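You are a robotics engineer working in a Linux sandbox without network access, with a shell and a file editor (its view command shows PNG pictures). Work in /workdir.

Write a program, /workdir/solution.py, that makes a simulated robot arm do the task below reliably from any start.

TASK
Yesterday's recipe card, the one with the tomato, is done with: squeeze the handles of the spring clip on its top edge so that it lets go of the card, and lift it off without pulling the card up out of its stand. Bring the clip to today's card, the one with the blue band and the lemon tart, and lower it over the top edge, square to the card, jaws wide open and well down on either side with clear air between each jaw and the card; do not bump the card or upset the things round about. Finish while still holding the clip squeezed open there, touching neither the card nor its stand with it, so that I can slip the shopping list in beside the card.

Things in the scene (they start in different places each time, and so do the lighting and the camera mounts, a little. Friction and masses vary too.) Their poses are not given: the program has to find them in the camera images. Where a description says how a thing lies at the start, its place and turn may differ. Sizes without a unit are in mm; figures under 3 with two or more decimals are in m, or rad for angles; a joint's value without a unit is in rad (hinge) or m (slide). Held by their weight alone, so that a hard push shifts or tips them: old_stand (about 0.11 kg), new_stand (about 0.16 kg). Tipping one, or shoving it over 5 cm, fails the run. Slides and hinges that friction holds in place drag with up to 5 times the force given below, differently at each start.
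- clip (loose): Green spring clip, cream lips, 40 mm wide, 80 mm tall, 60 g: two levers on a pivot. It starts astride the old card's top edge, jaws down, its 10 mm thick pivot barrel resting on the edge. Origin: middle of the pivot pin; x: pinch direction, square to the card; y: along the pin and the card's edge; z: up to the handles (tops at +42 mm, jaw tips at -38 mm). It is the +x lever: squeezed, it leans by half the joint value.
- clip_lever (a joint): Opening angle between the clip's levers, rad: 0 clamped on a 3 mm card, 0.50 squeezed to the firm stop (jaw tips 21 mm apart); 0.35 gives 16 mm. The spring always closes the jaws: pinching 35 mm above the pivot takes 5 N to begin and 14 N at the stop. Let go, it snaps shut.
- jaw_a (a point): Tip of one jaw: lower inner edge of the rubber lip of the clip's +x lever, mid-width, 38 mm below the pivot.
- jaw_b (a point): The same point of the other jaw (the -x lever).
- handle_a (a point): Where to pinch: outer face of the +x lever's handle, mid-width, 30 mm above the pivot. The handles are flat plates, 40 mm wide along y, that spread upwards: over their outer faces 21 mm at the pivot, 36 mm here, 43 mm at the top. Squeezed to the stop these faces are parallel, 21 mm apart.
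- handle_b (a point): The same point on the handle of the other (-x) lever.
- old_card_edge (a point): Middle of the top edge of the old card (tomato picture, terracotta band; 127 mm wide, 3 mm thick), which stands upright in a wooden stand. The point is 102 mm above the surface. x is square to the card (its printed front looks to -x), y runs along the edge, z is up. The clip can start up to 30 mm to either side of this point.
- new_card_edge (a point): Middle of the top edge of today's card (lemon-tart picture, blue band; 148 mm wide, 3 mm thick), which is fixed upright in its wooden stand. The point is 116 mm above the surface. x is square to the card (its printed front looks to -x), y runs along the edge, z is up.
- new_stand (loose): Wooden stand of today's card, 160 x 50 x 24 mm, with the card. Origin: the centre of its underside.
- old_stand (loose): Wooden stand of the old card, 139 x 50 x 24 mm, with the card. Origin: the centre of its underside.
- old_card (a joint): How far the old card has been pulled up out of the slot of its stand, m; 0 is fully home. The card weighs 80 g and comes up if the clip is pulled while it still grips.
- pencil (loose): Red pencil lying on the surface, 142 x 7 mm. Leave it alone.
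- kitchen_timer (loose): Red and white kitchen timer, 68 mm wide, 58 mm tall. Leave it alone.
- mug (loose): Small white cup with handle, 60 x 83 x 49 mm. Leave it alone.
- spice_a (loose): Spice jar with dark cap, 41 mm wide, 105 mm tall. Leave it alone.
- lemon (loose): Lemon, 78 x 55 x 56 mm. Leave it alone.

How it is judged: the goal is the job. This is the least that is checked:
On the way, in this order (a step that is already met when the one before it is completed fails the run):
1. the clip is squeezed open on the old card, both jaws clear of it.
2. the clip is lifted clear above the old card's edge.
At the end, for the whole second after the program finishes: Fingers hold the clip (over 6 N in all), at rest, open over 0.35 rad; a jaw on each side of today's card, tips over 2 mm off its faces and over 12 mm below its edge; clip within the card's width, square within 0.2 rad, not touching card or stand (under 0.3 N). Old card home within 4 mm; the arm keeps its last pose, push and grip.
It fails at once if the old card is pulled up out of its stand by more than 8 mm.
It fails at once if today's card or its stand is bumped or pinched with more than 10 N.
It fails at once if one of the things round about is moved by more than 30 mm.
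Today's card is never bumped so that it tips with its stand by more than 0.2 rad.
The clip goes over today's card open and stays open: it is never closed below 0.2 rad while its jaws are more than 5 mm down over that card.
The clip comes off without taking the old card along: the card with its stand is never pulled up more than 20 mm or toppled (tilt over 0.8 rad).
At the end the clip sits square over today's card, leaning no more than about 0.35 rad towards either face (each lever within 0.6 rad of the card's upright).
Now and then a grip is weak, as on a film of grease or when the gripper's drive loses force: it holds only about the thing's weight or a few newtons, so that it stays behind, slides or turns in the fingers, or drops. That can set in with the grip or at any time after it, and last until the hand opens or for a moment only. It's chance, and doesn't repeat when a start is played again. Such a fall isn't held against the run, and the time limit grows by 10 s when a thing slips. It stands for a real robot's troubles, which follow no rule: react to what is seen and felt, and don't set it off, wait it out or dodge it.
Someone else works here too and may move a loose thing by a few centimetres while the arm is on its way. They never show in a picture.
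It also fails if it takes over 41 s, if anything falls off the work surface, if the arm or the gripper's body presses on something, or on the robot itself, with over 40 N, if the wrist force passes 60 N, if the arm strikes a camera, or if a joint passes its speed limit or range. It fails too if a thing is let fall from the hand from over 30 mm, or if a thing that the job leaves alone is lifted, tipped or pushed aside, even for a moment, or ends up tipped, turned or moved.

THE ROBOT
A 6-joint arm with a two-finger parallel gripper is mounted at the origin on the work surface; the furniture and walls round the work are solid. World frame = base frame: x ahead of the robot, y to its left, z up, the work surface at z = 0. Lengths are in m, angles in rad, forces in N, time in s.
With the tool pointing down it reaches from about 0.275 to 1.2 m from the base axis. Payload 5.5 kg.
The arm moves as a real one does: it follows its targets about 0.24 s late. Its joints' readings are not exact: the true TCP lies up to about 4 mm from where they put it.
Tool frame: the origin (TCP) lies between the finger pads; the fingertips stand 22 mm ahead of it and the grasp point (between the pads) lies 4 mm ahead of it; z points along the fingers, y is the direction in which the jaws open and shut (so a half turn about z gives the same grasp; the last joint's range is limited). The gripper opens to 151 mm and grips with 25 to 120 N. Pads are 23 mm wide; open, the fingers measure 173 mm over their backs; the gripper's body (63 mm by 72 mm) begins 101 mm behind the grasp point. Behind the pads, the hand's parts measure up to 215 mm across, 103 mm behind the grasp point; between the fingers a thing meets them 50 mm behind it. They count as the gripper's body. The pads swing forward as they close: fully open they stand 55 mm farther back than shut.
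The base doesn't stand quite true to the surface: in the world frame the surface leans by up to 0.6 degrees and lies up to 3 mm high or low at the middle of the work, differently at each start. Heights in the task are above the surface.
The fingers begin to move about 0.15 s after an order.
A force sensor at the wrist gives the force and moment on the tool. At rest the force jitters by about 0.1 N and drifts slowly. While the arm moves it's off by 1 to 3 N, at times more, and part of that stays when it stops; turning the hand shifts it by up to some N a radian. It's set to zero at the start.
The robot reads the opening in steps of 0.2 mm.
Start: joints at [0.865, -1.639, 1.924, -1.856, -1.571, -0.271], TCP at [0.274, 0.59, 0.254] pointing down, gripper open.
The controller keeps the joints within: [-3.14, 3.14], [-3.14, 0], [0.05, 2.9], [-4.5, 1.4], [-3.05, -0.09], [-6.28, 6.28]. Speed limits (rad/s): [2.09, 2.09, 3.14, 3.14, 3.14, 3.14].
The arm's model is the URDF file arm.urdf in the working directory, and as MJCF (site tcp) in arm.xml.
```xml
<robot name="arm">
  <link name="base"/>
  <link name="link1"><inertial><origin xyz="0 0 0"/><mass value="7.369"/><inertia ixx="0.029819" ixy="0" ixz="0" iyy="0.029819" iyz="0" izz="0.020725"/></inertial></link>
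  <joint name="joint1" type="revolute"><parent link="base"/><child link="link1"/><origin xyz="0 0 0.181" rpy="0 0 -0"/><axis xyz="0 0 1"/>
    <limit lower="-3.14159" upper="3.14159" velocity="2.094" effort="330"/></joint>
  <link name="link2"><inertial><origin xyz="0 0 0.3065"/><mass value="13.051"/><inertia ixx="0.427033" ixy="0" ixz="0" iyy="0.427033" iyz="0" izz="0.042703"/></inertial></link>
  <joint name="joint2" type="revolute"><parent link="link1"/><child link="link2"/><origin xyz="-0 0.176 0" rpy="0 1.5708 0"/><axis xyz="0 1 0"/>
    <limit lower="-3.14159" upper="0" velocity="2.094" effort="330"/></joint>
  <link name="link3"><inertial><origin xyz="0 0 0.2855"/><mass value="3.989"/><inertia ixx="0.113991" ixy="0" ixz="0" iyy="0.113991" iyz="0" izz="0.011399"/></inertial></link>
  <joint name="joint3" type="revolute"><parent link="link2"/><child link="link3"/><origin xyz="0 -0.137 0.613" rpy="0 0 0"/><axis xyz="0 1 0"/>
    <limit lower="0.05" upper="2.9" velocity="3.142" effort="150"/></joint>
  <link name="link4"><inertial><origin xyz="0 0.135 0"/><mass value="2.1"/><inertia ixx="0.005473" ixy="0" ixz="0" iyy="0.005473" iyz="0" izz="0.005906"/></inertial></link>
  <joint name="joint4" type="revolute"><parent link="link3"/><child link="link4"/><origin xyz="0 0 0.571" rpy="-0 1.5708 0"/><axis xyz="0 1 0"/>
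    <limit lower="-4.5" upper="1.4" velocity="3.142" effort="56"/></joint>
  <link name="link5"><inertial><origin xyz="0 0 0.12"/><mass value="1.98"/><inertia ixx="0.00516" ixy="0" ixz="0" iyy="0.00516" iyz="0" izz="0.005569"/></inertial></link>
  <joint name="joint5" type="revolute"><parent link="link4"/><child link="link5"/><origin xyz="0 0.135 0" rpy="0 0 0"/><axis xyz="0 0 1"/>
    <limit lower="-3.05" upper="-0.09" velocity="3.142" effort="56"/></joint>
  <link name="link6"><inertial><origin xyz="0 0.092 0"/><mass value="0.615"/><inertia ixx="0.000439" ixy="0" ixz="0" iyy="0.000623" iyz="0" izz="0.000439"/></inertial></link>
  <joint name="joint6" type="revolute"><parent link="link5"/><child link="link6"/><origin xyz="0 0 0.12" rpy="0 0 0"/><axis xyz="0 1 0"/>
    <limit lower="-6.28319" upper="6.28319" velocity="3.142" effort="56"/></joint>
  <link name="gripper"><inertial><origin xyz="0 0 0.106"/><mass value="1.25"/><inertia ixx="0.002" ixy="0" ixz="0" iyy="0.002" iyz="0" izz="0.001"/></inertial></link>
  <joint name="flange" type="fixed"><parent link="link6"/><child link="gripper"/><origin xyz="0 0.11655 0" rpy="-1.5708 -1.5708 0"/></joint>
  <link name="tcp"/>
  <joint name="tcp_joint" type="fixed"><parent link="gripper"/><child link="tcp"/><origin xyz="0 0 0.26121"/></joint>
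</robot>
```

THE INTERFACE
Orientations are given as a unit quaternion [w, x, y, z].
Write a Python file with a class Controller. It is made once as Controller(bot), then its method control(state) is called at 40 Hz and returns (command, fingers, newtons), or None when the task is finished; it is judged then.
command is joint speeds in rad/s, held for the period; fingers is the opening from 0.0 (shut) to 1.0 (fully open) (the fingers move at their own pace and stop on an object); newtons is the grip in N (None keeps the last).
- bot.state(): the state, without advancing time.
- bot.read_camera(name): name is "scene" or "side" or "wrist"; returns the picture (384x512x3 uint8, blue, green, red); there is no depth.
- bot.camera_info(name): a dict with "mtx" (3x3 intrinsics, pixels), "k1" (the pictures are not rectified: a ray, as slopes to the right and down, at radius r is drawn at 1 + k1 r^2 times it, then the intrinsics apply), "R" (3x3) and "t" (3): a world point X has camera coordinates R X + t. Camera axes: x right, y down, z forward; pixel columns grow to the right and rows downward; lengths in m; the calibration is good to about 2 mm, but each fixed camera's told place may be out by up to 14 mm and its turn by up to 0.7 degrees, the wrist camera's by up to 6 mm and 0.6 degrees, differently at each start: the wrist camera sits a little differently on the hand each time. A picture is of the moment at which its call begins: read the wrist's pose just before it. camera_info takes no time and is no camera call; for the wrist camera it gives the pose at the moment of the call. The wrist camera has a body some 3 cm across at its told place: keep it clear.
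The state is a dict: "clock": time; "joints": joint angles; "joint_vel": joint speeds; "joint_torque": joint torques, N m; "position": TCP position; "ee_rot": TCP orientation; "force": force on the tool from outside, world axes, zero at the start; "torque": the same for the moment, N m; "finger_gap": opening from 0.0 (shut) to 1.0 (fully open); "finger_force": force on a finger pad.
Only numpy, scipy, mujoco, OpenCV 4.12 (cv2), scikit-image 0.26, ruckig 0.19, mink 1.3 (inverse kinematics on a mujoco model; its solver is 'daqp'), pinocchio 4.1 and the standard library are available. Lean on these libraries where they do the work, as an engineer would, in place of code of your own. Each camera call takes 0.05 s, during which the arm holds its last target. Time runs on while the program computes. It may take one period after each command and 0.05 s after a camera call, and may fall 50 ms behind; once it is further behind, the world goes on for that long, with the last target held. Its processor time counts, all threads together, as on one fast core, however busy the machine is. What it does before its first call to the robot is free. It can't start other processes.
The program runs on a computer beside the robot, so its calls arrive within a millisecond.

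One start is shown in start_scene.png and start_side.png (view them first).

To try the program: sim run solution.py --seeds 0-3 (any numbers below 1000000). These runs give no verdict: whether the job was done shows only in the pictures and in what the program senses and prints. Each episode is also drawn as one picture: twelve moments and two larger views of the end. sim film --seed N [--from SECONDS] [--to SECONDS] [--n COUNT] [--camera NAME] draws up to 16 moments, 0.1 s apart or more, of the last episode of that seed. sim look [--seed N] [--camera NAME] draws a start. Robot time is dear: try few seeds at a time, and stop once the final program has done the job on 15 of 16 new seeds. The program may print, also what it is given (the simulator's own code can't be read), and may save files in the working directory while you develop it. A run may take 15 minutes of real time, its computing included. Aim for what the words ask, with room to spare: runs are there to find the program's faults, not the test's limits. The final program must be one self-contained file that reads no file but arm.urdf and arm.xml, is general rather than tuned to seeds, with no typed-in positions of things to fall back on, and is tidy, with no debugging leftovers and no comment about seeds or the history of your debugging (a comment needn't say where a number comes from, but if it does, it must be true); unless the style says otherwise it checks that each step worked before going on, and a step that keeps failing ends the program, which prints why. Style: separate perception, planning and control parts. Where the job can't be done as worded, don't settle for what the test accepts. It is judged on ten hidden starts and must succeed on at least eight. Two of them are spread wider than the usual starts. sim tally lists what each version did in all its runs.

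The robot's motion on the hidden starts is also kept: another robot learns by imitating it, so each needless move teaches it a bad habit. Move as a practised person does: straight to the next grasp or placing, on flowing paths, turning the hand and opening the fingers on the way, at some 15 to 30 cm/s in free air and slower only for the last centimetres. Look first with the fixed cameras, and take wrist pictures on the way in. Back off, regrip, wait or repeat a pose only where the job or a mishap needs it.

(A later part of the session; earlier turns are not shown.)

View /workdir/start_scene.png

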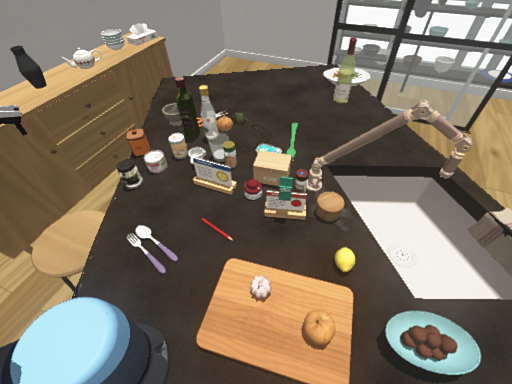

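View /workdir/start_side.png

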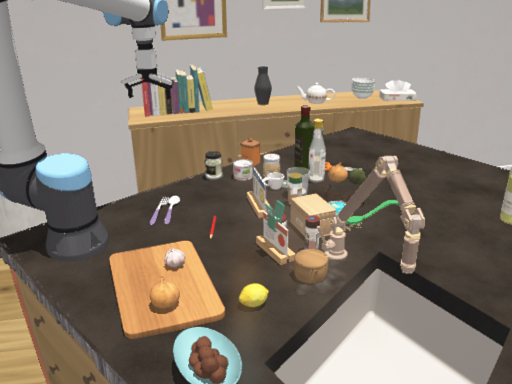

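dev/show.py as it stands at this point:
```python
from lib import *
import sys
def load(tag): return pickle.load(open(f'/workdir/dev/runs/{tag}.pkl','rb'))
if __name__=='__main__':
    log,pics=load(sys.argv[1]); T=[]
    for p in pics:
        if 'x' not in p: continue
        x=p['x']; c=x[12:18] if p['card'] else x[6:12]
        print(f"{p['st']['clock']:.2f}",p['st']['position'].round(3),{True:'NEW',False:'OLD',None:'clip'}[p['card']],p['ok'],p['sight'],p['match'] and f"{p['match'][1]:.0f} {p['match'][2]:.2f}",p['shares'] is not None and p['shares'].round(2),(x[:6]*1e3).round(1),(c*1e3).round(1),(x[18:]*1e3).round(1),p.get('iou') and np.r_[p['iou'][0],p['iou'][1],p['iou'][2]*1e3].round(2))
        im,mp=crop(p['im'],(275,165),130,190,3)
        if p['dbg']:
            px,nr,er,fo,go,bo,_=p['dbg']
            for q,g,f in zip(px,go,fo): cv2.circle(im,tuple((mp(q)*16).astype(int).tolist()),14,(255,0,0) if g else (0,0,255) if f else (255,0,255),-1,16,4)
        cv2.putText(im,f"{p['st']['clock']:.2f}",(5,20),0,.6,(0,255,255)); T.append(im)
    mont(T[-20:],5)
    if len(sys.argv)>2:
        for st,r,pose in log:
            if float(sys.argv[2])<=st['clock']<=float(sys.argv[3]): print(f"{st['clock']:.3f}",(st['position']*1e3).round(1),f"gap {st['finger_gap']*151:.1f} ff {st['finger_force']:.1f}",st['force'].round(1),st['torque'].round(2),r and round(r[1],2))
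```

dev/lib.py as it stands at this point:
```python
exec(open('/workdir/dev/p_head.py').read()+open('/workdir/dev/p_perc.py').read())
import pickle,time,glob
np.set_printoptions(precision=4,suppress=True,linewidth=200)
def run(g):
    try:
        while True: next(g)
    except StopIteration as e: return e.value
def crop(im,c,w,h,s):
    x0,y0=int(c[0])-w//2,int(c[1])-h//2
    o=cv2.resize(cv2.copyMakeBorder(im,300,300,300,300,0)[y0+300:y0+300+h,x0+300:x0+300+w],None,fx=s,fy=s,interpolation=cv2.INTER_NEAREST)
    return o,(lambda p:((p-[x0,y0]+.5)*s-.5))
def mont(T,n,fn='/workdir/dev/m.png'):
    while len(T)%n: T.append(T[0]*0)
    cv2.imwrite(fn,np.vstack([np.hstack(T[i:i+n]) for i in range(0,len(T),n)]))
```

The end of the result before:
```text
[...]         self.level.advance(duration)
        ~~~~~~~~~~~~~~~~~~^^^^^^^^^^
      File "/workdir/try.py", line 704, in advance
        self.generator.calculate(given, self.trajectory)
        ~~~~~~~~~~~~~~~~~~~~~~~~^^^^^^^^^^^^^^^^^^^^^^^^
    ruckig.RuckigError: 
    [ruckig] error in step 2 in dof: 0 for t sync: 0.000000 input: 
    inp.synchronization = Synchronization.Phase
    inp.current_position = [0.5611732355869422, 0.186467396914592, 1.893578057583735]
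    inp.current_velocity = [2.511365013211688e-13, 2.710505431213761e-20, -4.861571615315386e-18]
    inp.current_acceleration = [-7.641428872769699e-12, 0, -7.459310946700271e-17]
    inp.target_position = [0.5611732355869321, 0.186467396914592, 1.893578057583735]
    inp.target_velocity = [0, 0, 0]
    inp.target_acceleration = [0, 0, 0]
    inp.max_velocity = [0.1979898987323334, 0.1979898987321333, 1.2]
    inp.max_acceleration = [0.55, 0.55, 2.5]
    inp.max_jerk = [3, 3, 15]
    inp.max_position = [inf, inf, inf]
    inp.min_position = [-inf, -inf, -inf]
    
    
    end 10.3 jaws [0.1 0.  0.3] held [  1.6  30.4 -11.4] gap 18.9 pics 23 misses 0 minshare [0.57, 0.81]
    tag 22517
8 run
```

```bash
cd /workdir/dev; python show.py 30759 4.5 10 | cut -c1-230 | awk 'NR<52 || NR%3==0'; cat > strip.py <<'E'
from lib import *
from show import load
import sys
log,pics=load(sys.argv[1]); T=[]
for p in pics:
    if p['name']=='wrist' and float(sys.argv[2])<=p['st']['clock']<=float(sys.argv[3]):
        im,_=crop(p['im'],(275,185),130,190,2); cv2.putText(im,f"{p['st']['clock']:.2f} z{p['st']['position'][2]*1e3:.0f}",(5,20),0,.6,(0,255,255)); T.append(im)
mont(T[:35],7)
E
python strip.py 30759 4.5 20
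```

View /workdir/dev/m.png

```text
3.16 [ 0.431 -0.099  0.208] OLD False 0 18 0.44 [0.78 0.   0.55] [0. 0. 0. 0. 0. 0.] [ 467. -217.  102. -440.    0.    0.] [0. 0. 0. 0. 0.] None
3.43 [ 0.446 -0.164  0.208] OLD True 1 43 0.59 [0.69 0.83 0.15] [ 0.5 -0.7  0.3  1.2 -0.8 -0.2] [ 473.3 -217.8  102.5 -400.3   -1.6   -3.6] [ 7.2 -0.   0.   0.   0. ] None
3.71 [ 0.46  -0.208  0.209] OLD True 2 64 0.73 [0.72 0.83 0.23] [ 0.8 -0.2  0.4  3.  -2.7  0.5] [ 472.3 -215.4  102.7 -403.4   -1.    -1.7] [ 7.2 -0.   0.   0.   0. ] None
3.98 [ 0.471 -0.213  0.208] OLD True 3 66 0.78 [0.9  0.73 0.15] [ 0.9 -0.1  0.2  3.2 -2.8 -0.8] [ 471.8 -213.9  102.1 -406.    -1.1    0.5] [ 7. -0.  0.  0.  0.] None
4.26 [ 0.475 -0.208  0.19 ] OLD True 4 67 0.80 [0.95 0.85 0.18] [ 1.  -0.1 -0.2  3.2 -3.4 -0.9] [ 471.5 -213.7  101.2 -408.4   -0.8    2. ] [ 7. -0.  0.  0.  0.] None
4.41 [ 0.475 -0.207  0.181] OLD True 5 69 0.80 [0.92 0.92 0.15] [ 1.  -0.1 -0.3  3.2 -3.4 -0.7] [ 471.5 -213.6  101.1 -410.    -0.5    2.2] [ 7. -0.  0.  0.  0.] None
4.56 [ 0.474 -0.207  0.172] OLD True 6 70 0.80 [0.9  0.93 0.15] [ 1.  -0.1 -0.5  3.2 -3.4 -0.8] [ 471.6 -213.6  101.1 -410.4   -0.3    2.4] [ 6.9 -0.   0.   0.   0. ] None
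4.71 [ 0.474 -0.207  0.162] OLD True 7 70 0.81 [0.91 0.92 0.13] [ 1.  -0.1 -0.5  3.2 -3.4 -0.9] [ 471.7 -213.6  101.  -411.     0.3    2.4] [ 6.9 -0.   0.   0.   0. ] None
4.98 [ 0.475 -0.207  0.142] OLD True 8 73 0.82 [0.92 0.9  0.18] [ 0.9 -0.1 -0.5  3.2 -3.3 -0.8] [ 471.8 -213.5  100.9 -411.1    0.9    2.4] [ 6.8 -0.   0.   0.   0. ] None
6.03 [ 0.474 -0.207  0.139] clip None 0 None False [ 1.2 -0.1 -0.4  3.1 -4.1 -1.2] [ 471.7 -213.6  100.8 -411.     0.8    3.3] [   6.8   -0.    -4.1   82.5 -155.5] [   0.26    0.5    -4.     83.31 -180.  ]
6.11 [ 0.474 -0.207  0.139] clip None 0 None False [ 1.4 -0.1 -0.3  3.1 -5.  -1.9] [ 471.7 -213.6  100.7 -410.8    0.7    4.3] [   6.8   -0.    -4.3   82.3 -146.7] [   0.49    0.5    -8.08   90.52 -155.51]
7.41 [ 0.475 -0.207  0.236] OLD False 8 37 0.66 [0.89 0.29 0.  ] [ 1.5 -0.1 -0.4  3.1 -5.5 -2.1] [ 471.7 -213.6  100.7 -410.7    0.7    4.9] [   6.8   -0.    -4.3   82.6 -146.3] [   0.49    0.49   -4.33   82.27 -146.73]
7.56 [ 0.475 -0.207  0.237] OLD False 8 37 0.65 [0.9  0.25 0.  ] [ 1.6 -0.1 -0.4  3.  -5.9 -2.3] [ 471.7 -213.6  100.7 -410.6    0.7    5.4] [   6.8   -0.    -4.4   82.6 -145. ] [   0.49    0.49   -4.34   82.56 -146.26]
7.71 [ 0.476 -0.204  0.241] OLD False 8 37 0.68 [0.93 0.29 0.  ] [ 1.7 -0.1 -0.4  3.  -6.3 -2.5] [ 471.7 -213.6  100.7 -410.6    0.7    5.8] [   6.8   -0.    -4.5   82.5 -143.2] [   0.49    0.5    -8.42   82.64 -144.97]
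8.91 [ 0.482 -0.188  0.328] OLD True 1 42 0.71 [0.82 0.46 0.  ] [ 2.1 -0.  -0.4  3.3 -8.  -2.9] [ 468.  -214.2  101.6 -417.3   -1.4    4.4] [ -30.    -0.    -4.4   81.3 -141.5] [   0.49    0.5    -8.49   90.53 -143.23]
9.18 [ 0.48  -0.189  0.307] OLD True 2 39 0.68 [0.82 0.44 0.  ] [ 2.5  0.  -0.3  3.4 -9.4 -3.2] [ 468.1 -213.9  101.2 -418.2   -1.8    6.7] [ -30.    -0.    -4.3   80.2 -139.5] [   0.48    0.49   -8.39   81.27 -141.48]
9.46 [ 0.479 -0.189  0.285] OLD True 3 36 0.67 [0.86 0.41 0.  ] [  2.7   0.1  -0.4   3.6 -10.3  -3.5] [ 468.4 -214.   100.7 -418.2   -2.     8.1] [ -30.    -0.    -4.1   79.5 -137.9] [   0.47    0.49   -8.3    88.15 -139.51]
9.73 [ 0.479 -0.19   0.269] OLD True 4 33 0.64 [0.86 0.42 0.  ] [  2.9   0.1  -0.3   3.8 -11.2  -3.9] [ 468.5 -213.8  100.7 -417.6   -2.2    9.6] [ -30.    -0.    -4.1   79.2 -135.7] [   0.47    0.49   -8.15   87.52 -137.87]
10.01 [ 0.479 -0.19   0.249] OLD True 5 31 0.64 [0.84 0.41 0.  ] [  3.1   0.2  -0.4   4.  -11.8  -4.3] [ 468.7 -213.7  100.7 -416.8   -3.2   10.6] [ -30.    -0.    -4.1   78.9 -132.8] [   0.47    0.48   -4.09   83.15 -135.73]
10.16 [ 0.479 -0.19   0.239] OLD True 6 29 0.62 [0.88 0.45 0.  ] [  3.2   0.2  -0.4   4.1 -12.3  -4.7] [ 468.8 -213.9  100.6 -415.3   -5.3   11. ] [ -30.    -0.    -4.2   78.6 -130.5] [   0.47    0.5    -8.11   86.93 -132.78]
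10.31 [ 0.479 -0.19   0.229] OLD True 7 29 0.61 [0.91 0.42 0.  ] [  3.3   0.3  -0.4   4.3 -12.7  -5.1] [ 469.1 -213.8  100.6 -414.3   -6.4   11.4] [ -30.    -0.    -4.2   78.4 -128. ] [   0.47    0.49   -8.18   86.64 -130.45]
10.46 [ 0.479 -0.19   0.219] OLD True 8 28 0.61 [0.86 0.45 0.  ] [  3.3   0.3  -0.4   4.4 -13.   -5.3] [ 469.2 -213.8  100.5 -413.5   -7.    11.7] [ -30.    -0.    -4.4   78.2 -125.5] [   0.47    0.5    -8.24   86.43 -128.02]
10.73 [ 0.479 -0.191  0.2  ] OLD True 9 27 0.57 [0.88 0.43 0.  ] [  3.4   0.4  -0.5   4.5 -13.2  -5.5] [ 469.5 -213.9  100.6 -412.7   -8.5   11.6] [ -30.    -0.    -4.5   78.  -122.6] [   0.46    0.49  -12.38   86.19 -125.45]
15.51 [ 0.479 -0.191  0.139] clip None 0 None False [  3.3   0.3  -0.5   4.4 -12.9  -5.2] [ 469.5 -213.8  100.6 -412.9   -8.5   11.3] [-30.   -0.   -7.8  73.6 -95. ] [   0.3     0.48   -8.     73.31 -120.  ]
15.58 [ 0.479 -0.191  0.139] clip None 0 None False [  3.2   0.3  -0.6   4.4 -12.8  -4.9] [ 469.5 -213.8  100.7 -413.1   -8.5   11. ] [-30.   -0.   -7.9  73.5 -93.6] [  0.48   0.51 -19.84  73.6  -35.01]
16.81 [ 0.48  -0.191  0.228] OLD True 1 33 0.66 [0.95 0.49 0.  ] [  3.    0.3  -0.7   4.5 -12.   -4.6] [ 462.  -210.4  100.2 -460.5   -0.9    8. ] [-30.   -0.   -7.7  73.4 -94.3] [  0.47   0.5  -15.85  77.49 -93.56]
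16.96 [ 0.479 -0.191  0.229] OLD True 2 32 0.67 [0.97 0.5  0.  ] [  2.9   0.3  -0.8   4.6 -11.7  -4.3] [ 462.2 -210.3   99.8 -459.4   -1.3    8.6] [-30.   -0.   -7.7  73.1 -94.6] [  0.47   0.51 -19.73  73.36 -34.27]
17.11 [ 0.477 -0.194  0.231] OLD True 3 34 0.69 [0.95 0.49 0.  ] [  2.9   0.4  -0.8   4.8 -11.4  -4.1] [ 462.2 -210.4   99.6 -459.4   -2.4    8.7] [-30.   -0.   -7.8  73.  -93.7] [  0.47   0.5  -15.74  75.13 -94.63]
17.38 [ 0.463 -0.214  0.245] OLD True 4 42 0.67 [0.92 0.45 0.  ] [  2.8   0.4  -0.8   5.2 -11.2  -3.7] [ 462.1 -209.9  100.  -460.2   -4.4    9. ] [-30.   -0.   -7.8  72.9 -93. ] [  0.47   0.5  -15.77  76.99 -93.75]
17.66 [ 0.457 -0.221  0.238] OLD True 5 44 0.67 [0.9  0.44 0.  ] [  2.7   0.5  -0.8   5.3 -10.9  -3.6] [ 462.7 -209.3  100.3 -459.9   -4.8    8.8] [-30.   -0.   -7.7  72.9 -93.4] [  0.47   0.49 -13.76  72.94 -92.98]
17.81 [ 0.457 -0.221  0.226] OLD True 6 44 0.68 [0.91 0.43 0.  ] [  2.7   0.5  -0.8   5.6 -10.7  -3.5] [ 463.1 -209.   100.3 -459.9   -4.7    8.5] [-30.   -0.   -7.7  72.9 -92.5] [  0.47   0.49 -15.71  74.91 -93.37]
17.96 [ 0.457 -0.221  0.218] OLD True 7 42 0.68 [0.92 0.44 0.  ] [  2.6   0.6  -0.8   5.7 -10.5  -3.5] [ 463.3 -208.8  100.3 -459.9   -4.7    8.2] [-30.   -0.   -7.7  72.8 -93.4] [  0.47   0.49 -13.74  72.88 -92.49]
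18.23 [ 0.458 -0.22   0.199] OLD True 8 37 0.62 [0.95 0.46 0.  ] [  2.5   0.6  -0.9   5.8 -10.2  -3.4] [ 463.5 -208.8  100.5 -459.5   -4.5    8.1] [-30.   -0.   -7.7  72.8 -92.3] [  0.47   0.49 -15.68  72.84 -63.38]
22.86 [ 0.458 -0.22   0.139] clip None 0 None False [  2.6   0.6  -1.    5.8 -10.3  -3.4] [ 463.6 -208.7  100.6 -459.5   -4.5    8.2] [ -30.    -0.    -8.2   61.  -142.3] [   0.3     0.44   -8.     57.31 -120.  ]
22.93 [ 0.458 -0.22   0.139] clip None 0 None False [  2.6   0.6  -1.1   5.8 -10.3  -3.4] [ 463.6 -208.7  100.6 -459.6   -4.5    8.3] [ -30.    -0.    -8.6   62.4 -139.7] [   0.44    0.47   -8.16   68.99 -142.27]
23.21 [ 0.459 -0.218  0.143] OLD False 8 36 0.69 [0.11 0.39 0.  ] [  2.6   0.6  -1.1   5.8 -10.4  -3.4] [ 463.6 -208.7  100.6 -459.6   -4.5    8.3] [ -30.    -0.    -9.    63.2 -136.5] [   0.46    0.47   -8.61   70.44 -139.75]
23.48 [ 0.46  -0.216  0.16 ] OLD False 8 38 0.69 [0.12 0.4  0.  ] [  2.6   0.6  -1.1   5.8 -10.4  -3.3] [ 463.6 -208.7  100.6 -459.6   -4.5    8.2] [ -30.    -0.    -9.1   63.5 -135.3] [   0.46    0.46   -8.96   63.19 -136.47]
23.76 [ 0.46  -0.216  0.177] OLD False 8 39 0.65 [0.13 0.39 0.  ] [  2.6   0.6  -1.    5.8 -10.3  -3.3] [ 463.6 -208.7  100.6 -459.7   -4.5    8.2] [ -30.    -0.    -9.3   63.9 -132. ] [   0.47    0.47   -9.14   63.53 -135.3 ]
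24.51 [ 0.46  -0.216  0.217] OLD False 8 46 0.71 [0.07 0.37 0.  ] [  2.6   0.6  -1.    5.8 -10.3  -3.3] [ 463.6 -208.7  100.6 -459.7   -4.5    8.2] [ -30.    -0.    -9.5   64.3 -130.2] [   0.47    0.47   -9.34   63.94 -132.02]
25.83 [ 0.459 -0.217  0.298] OLD False 0 53 0.70 [0.99 0.35 0.  ] [  2.6   0.6  -1.    5.8 -10.2  -3.2] [ 444. -229.  102. -500.    0.    0.] [ -30.    -0.    -9.6   64.6 -128.5] [  0.47   0.48 -13.48  64.34 -70.17]
26.11 [ 0.446 -0.231  0.276] OLD False 0 55 0.71 [0.87 0.38 0.  ] [  2.6   0.6  -1.    5.8 -10.2  -3.2] [ 444. -229.  102. -500.    0.    0.] [ -30.    -0.    -9.7   64.8 -127.2] [   0.47    0.49  -13.61   64.61 -128.54]
26.38 [ 0.44  -0.236  0.248] OLD False 0 54 0.70 [0.9  0.37 0.  ] [  2.6   0.6  -1.    5.8 -10.1  -3.2] [ 444. -229.  102. -500.    0.    0.] [ -30.    -0.    -9.8   64.8 -125.9] [  0.47   0.5  -15.72  64.81 -67.17]
4.508 [ 474.6 -207.5  175.2] gap 69.9 ff 0.0 [-0.5 -0.3 -0.1] [-0.02 -0.04  0.01] 0.46
4.533 [ 474.5 -207.4  173.6] gap 69.9 ff 0.0 [-0.2 -0.2 -0.2] [-0.01 -0.    0.01] 0.46
4.558 [ 474.5 -207.4  172.1] gap 69.9 ff 0.0 [ 0.1 -0.1 -0.5] [-0.02 -0.04 -0.  ] 0.46
4.633 [ 474.5 -207.4  166.9] gap 69.9 ff 0.0 [ 0.6 -0.1  0.2] [-0.04 -0.03 -0.01] 0.46
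4.658 [ 474.4 -207.4  165.2] gap 69.9 ff 0.0 [ 0.3  0.1 -0.5] [-0.03 -0.03 -0.01] 0.46
4.683 [ 474.4 -207.3  163.5] gap 69.9 ff 0.0 [-0.   0.2  0.5] [-0.01 -0.02  0.01] 0.46
4.708 [ 474.4 -207.3  161.8] gap 69.9 ff 0.0 [0.3 0.7 0.2] [-0.02 -0.01  0.01] 0.46
4.783 [ 474.5 -207.4  156.5] gap 69.9 ff 0.0 [0.8 0.5 0.1] [-0.04 -0.04  0.01] 0.46
4.808 [ 474.4 -207.4  154.7] gap 69.9 ff 0.0 [ 0.2  0.4 -0.3] [-0.02 -0.01 -0.02] 0.46
4.883 [ 474.5 -207.3  149.7] gap 69.9 ff 0.0 [ 1.2 -0.1  0.9] [-0.02 -0.03  0.  ] 0.46
4.958 [ 474.5 -207.4  144.1] gap 69.9 ff 0.0 [ 0.9 -0.6  0.4] [-0.03 -0.06  0.02] 0.46
5.083 [ 474.4 -207.2  136.3] gap 69.9 ff 0.0 [-0.2 -0.5  0.7] [ 0.   -0.03  0.01] 0.46
5.158 [ 474.3 -207.2  133.9] gap 69.9 ff 0.0 [ 0.  0. -0.] [-0.01 -0.02 -0.01] 0.3
5.233 [ 474.4 -207.2  133.1] gap 69.9 ff 0.0 [-0.  -0.2  0.3] [-0.02 -0.02  0.  ] 0.3
5.308 [ 474.5 -207.2  133. ] gap 63.7 ff 0.0 [ 0.1 -0.1  0.3] [-0.02 -0.02  0.01] 0.28
5.383 [ 474.5 -207.3  132.9] gap 51.7 ff 0.0 [ 0.8 -0.5  0.5] [-0.06 -0.17 -0.  ] 0.26
5.458 [ 474.5 -207.3  133. ] gap 44.0 ff 0.1 [ 0.  -0.2  0.5] [-0.06 -0.1   0.01] 0.24
5.533 [ 474.5 -207.3  133.2] gap 40.9 ff 4.4 [ 0.6 -0.4 -0.3] [-0.14 -0.28 -0.01] 0.22
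5.608 [ 474.5 -207.2  134.1] gap 37.6 ff 5.9 [-0.3 -0.1 -0.5] [0.01 0.05 0.  ] 0.19
5.683 [ 474.5 -207.2  135.4] gap 34.2 ff 6.7 [-0.2 -0.2 -0.7] [ 0.   -0.01 -0.  ] 0.17
5.758 [ 474.5 -207.2  136.7] gap 30.9 ff 7.8 [-0.5 -0.1 -0.5] [-0.01 -0.03  0.02] 0.15
5.833 [ 474.5 -207.2  137.7] gap 27.5 ff 9.0 [-0.8 -0.1 -0.5] [-0.01 -0.04  0.01] 0.13
5.908 [ 474.5 -207.2  138.5] gap 24.2 ff 13.0 [-1.4 -0.2 -0.5] [0.12 0.33 0.  ] 0.0
5.983 [ 474.5 -207.3  139. ] gap 20.8 ff 14.1 [ 0.  -0.4 -0.4] [-0.08 -0.12 -0.01] 0.0
6.108 [ 474.5 -207.2  139.1] gap 18.7 ff 40.8 [-0.5 -0.2 -0.1] [-0.    0.03  0.  ] 0.0
6.233 [ 474.5 -207.2  139.1] gap 18.7 ff 40.8 [-0.3 -0.1 -0.3] [ 0.01 -0.    0.01] 0.0
6.308 [ 474.3 -207.1  139.8] gap 18.7 ff 40.7 [-0.2 -0.2 -0.9] [-0.01 -0.01 -0.  ] 0.0
6.383 [ 474.3 -207.1  143.2] gap 18.7 ff 40.7 [-0.7 -0.5 -1.3] [-0.01 -0.03  0.  ] 0.0
6.458 [ 474.4 -207.1  149. ] gap 18.7 ff 40.7 [ 0.3 -0.6 -1.1] [-0.01 -0.02  0.02] 0.0
6.533 [ 474.5 -207.2  156.1] gap 18.7 ff 40.7 [-0.4  0.3 -0.9] [-0.01 -0.04  0.01] 0.0
6.608 [ 474.5 -207.3  163.4] gap 18.7 ff 40.7 [ 0.1  0.7 -0.1] [-0.01 -0.04  0.  ] 0.0
6.683 [ 474.6 -207.3  170.9] gap 18.7 ff 40.7 [-0.2 -0.2 -0.1] [-0.01 -0.05  0.01] 0.0
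6.758 [ 474.6 -207.4  178.4] gap 18.7 ff 40.7 [-1.1  0.1 -0.6] [-0.03 -0.02 -0.  ] 0.0
6.833 [ 474.6 -207.4  185.9] gap 18.7 ff 40.7 [-0.7  0.7 -1.1] [-0.03 -0.04  0.  ] 0.0
6.908 [ 474.6 -207.4  193.5] gap 18.7 ff 40.7 [0.  0.5 0.2] [-0.02 -0.03 -0.  ] 0.0
6.983 [ 474.6 -207.4  201. ] gap 18.7 ff 40.7 [-0.8  0.8 -0.5] [-0.01 -0.04  0.01] 0.0
7.058 [ 474.6 -207.4  208.5] gap 18.7 ff 40.7 [-1.2  0.3  0.2] [-0.03 -0.02  0.  ] 0.0
7.133 [ 474.6 -207.4  216. ] gap 18.7 ff 40.7 [ 0.   0.4 -0.6] [-0.   -0.04  0.02] 0.0
7.208 [ 474.6 -207.4  223.3] gap 18.7 ff 40.7 [ 0.3 -0.2 -0.2] [-0.   -0.03  0.02] 0.0
7.283 [ 474.7 -207.4  229.8] gap 18.7 ff 40.7 [-0.5 -0.5  0.3] [-0.02 -0.04  0.  ] 0.0
7.358 [ 474.7 -207.4  234.2] gap 18.7 ff 40.7 [ 0.2 -0.1  0.5] [-0.02 -0.04  0.01] 0.0
7.483 [ 474.6 -207.3  236.9] gap 18.7 ff 40.7 [-0.1  0.1  0. ] [-0.01 -0.03  0.02] 0.0
7.558 [ 474.5 -207.2  237.3] gap 18.7 ff 40.7 [-0.5 -0.1 -0.4] [-0.05 -0.01 -0.  ] 0.0
7.683 [ 475.7 -205.1  240. ] gap 18.7 ff 40.7 [-0.7 -0.3 -0.8] [-0.11 -0.02  0.01] 0.0
7.808 [ 477.8 -199.2  247.1] gap 18.7 ff 40.7 [ 0.1 -0.4  0.2] [ 0.02 -0.03 -0.01] 0.0
7.883 [ 479.1 -195.1  252.2] gap 18.7 ff 40.7 [ 0.6 -0.7 -1.3] [-0.01 -0.03  0.02] 0.0
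7.958 [ 480.5 -191.5  259.2] gap 18.7 ff 40.7 [-0.4  0.6 -2.5] [ 0.08 -0.05  0.  ] 0.0
8.033 [ 481.8 -189.7  268.9] gap 18.7 ff 40.7 [ 0.2  0.9 -0.5] [ 0.04 -0.07 -0.  ] 0.0
8.108 [ 482.5 -188.9  280.5] gap 18.7 ff 40.7 [-1.5  1.5 -0.8] [ 0.   -0.04 -0.01] 0.0
8.183 [ 482.9 -188.7  292.9] gap 18.7 ff 40.7 [0.3 0.4 1.4] [-0.01 -0.03  0.01] 0.0
8.258 [ 483.1 -188.6  304.7] gap 18.7 ff 40.7 [-0.3  0.5  0.4] [-0.02 -0.03 -0.01] 0.0
8.333 [ 483.1 -188.5  314.5] gap 18.7 ff 40.7 [-1.1  0.1 -0.1] [-0.01 -0.02  0.01] 0.0
8.408 [ 483.1 -188.4  321.8] gap 18.7 ff 40.7 [-0.9 -0.1  0.2] [-0.01 -0.04  0.01] 0.0
8.483 [ 483.1 -188.3  326.4] gap 18.7 ff 40.7 [ 0.2 -0.5  0.7] [-0.02 -0.03 -0.  ] 0.0
8.558 [ 483.  -188.3  328.5] gap 18.7 ff 40.7 [-0.2  0.   0.2] [-0.03 -0.02 -0.  ] 0.0
8.633 [ 482.9 -188.2  329.2] gap 18.7 ff 40.7 [-0.   0.4 -0.1] [-0.01 -0.03 -0.  ] 0.0
8.808 [ 482.8 -188.1  329.5] gap 18.7 ff 40.7 [-0.2  0.1 -0.4] [-0.01 -0.03  0.  ] 0.0
8.883 [ 482.6 -188.2  329. ] gap 18.7 ff 40.7 [-0.1  0.2  0.9] [-0.   -0.05 -0.01] 0.0
9.008 [ 481.4 -188.1  323.2] gap 18.7 ff 40.7 [-0.1 -0.1 -0.6] [ 0.02 -0.   -0.  ] 0.0
9.083 [ 480.8 -188.2  317.9] gap 18.7 ff 40.7 [0.5 0.4 0.5] [-0.01 -0.01  0.01] 0.0
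9.158 [ 480.4 -188.5  309.8] gap 18.7 ff 40.7 [ 0.7  0.4 -0. ] [-0.02 -0.02 -0.  ] 0.0
9.283 [ 479.7 -188.8  295.8] gap 18.7 ff 40.7 [-0.1  0.  -0.9] [-0.02 -0.03  0.  ] 0.0
9.358 [ 479.4 -189.   290.2] gap 18.7 ff 40.7 [ 0.4  0.4 -1.2] [-0.02 -0.04  0.02] 0.0
9.433 [ 479.1 -189.2  286.2] gap 18.7 ff 40.7 [ 0.   0.5 -0.7] [-0.   -0.02  0.01] 0.0
9.558 [ 479.  -189.4  279.6] gap 18.7 ff 40.7 [-0.5 -0.4 -0.6] [-0.03 -0.02 -0.  ] 0.0
9.633 [ 479.  -189.5  275.6] gap 18.7 ff 40.7 [-1.3  0.2 -0.3] [-0.01 -0.04  0.  ] 0.0
9.708 [ 479.1 -189.8  270.4] gap 18.7 ff 40.7 [-0.3 -0.1  0. ] [-0.02 -0.02  0.01] 0.0
9.833 [ 479.1 -189.8  261.2] gap 18.7 ff 40.7 [ 0.3 -0.2 -0.8] [-0.01 -0.01  0.01] 0.0
9.908 [ 479.1 -189.9  256.5] gap 18.7 ff 40.7 [0.2 0.5 0.5] [-0.02 -0.02 -0.01] 0.0
9.983 [ 479.1 -190.   251.2] gap 18.7 ff 40.7 [ 0.9  0.7 -0.1] [-0.   -0.04  0.  ] 0.0
```

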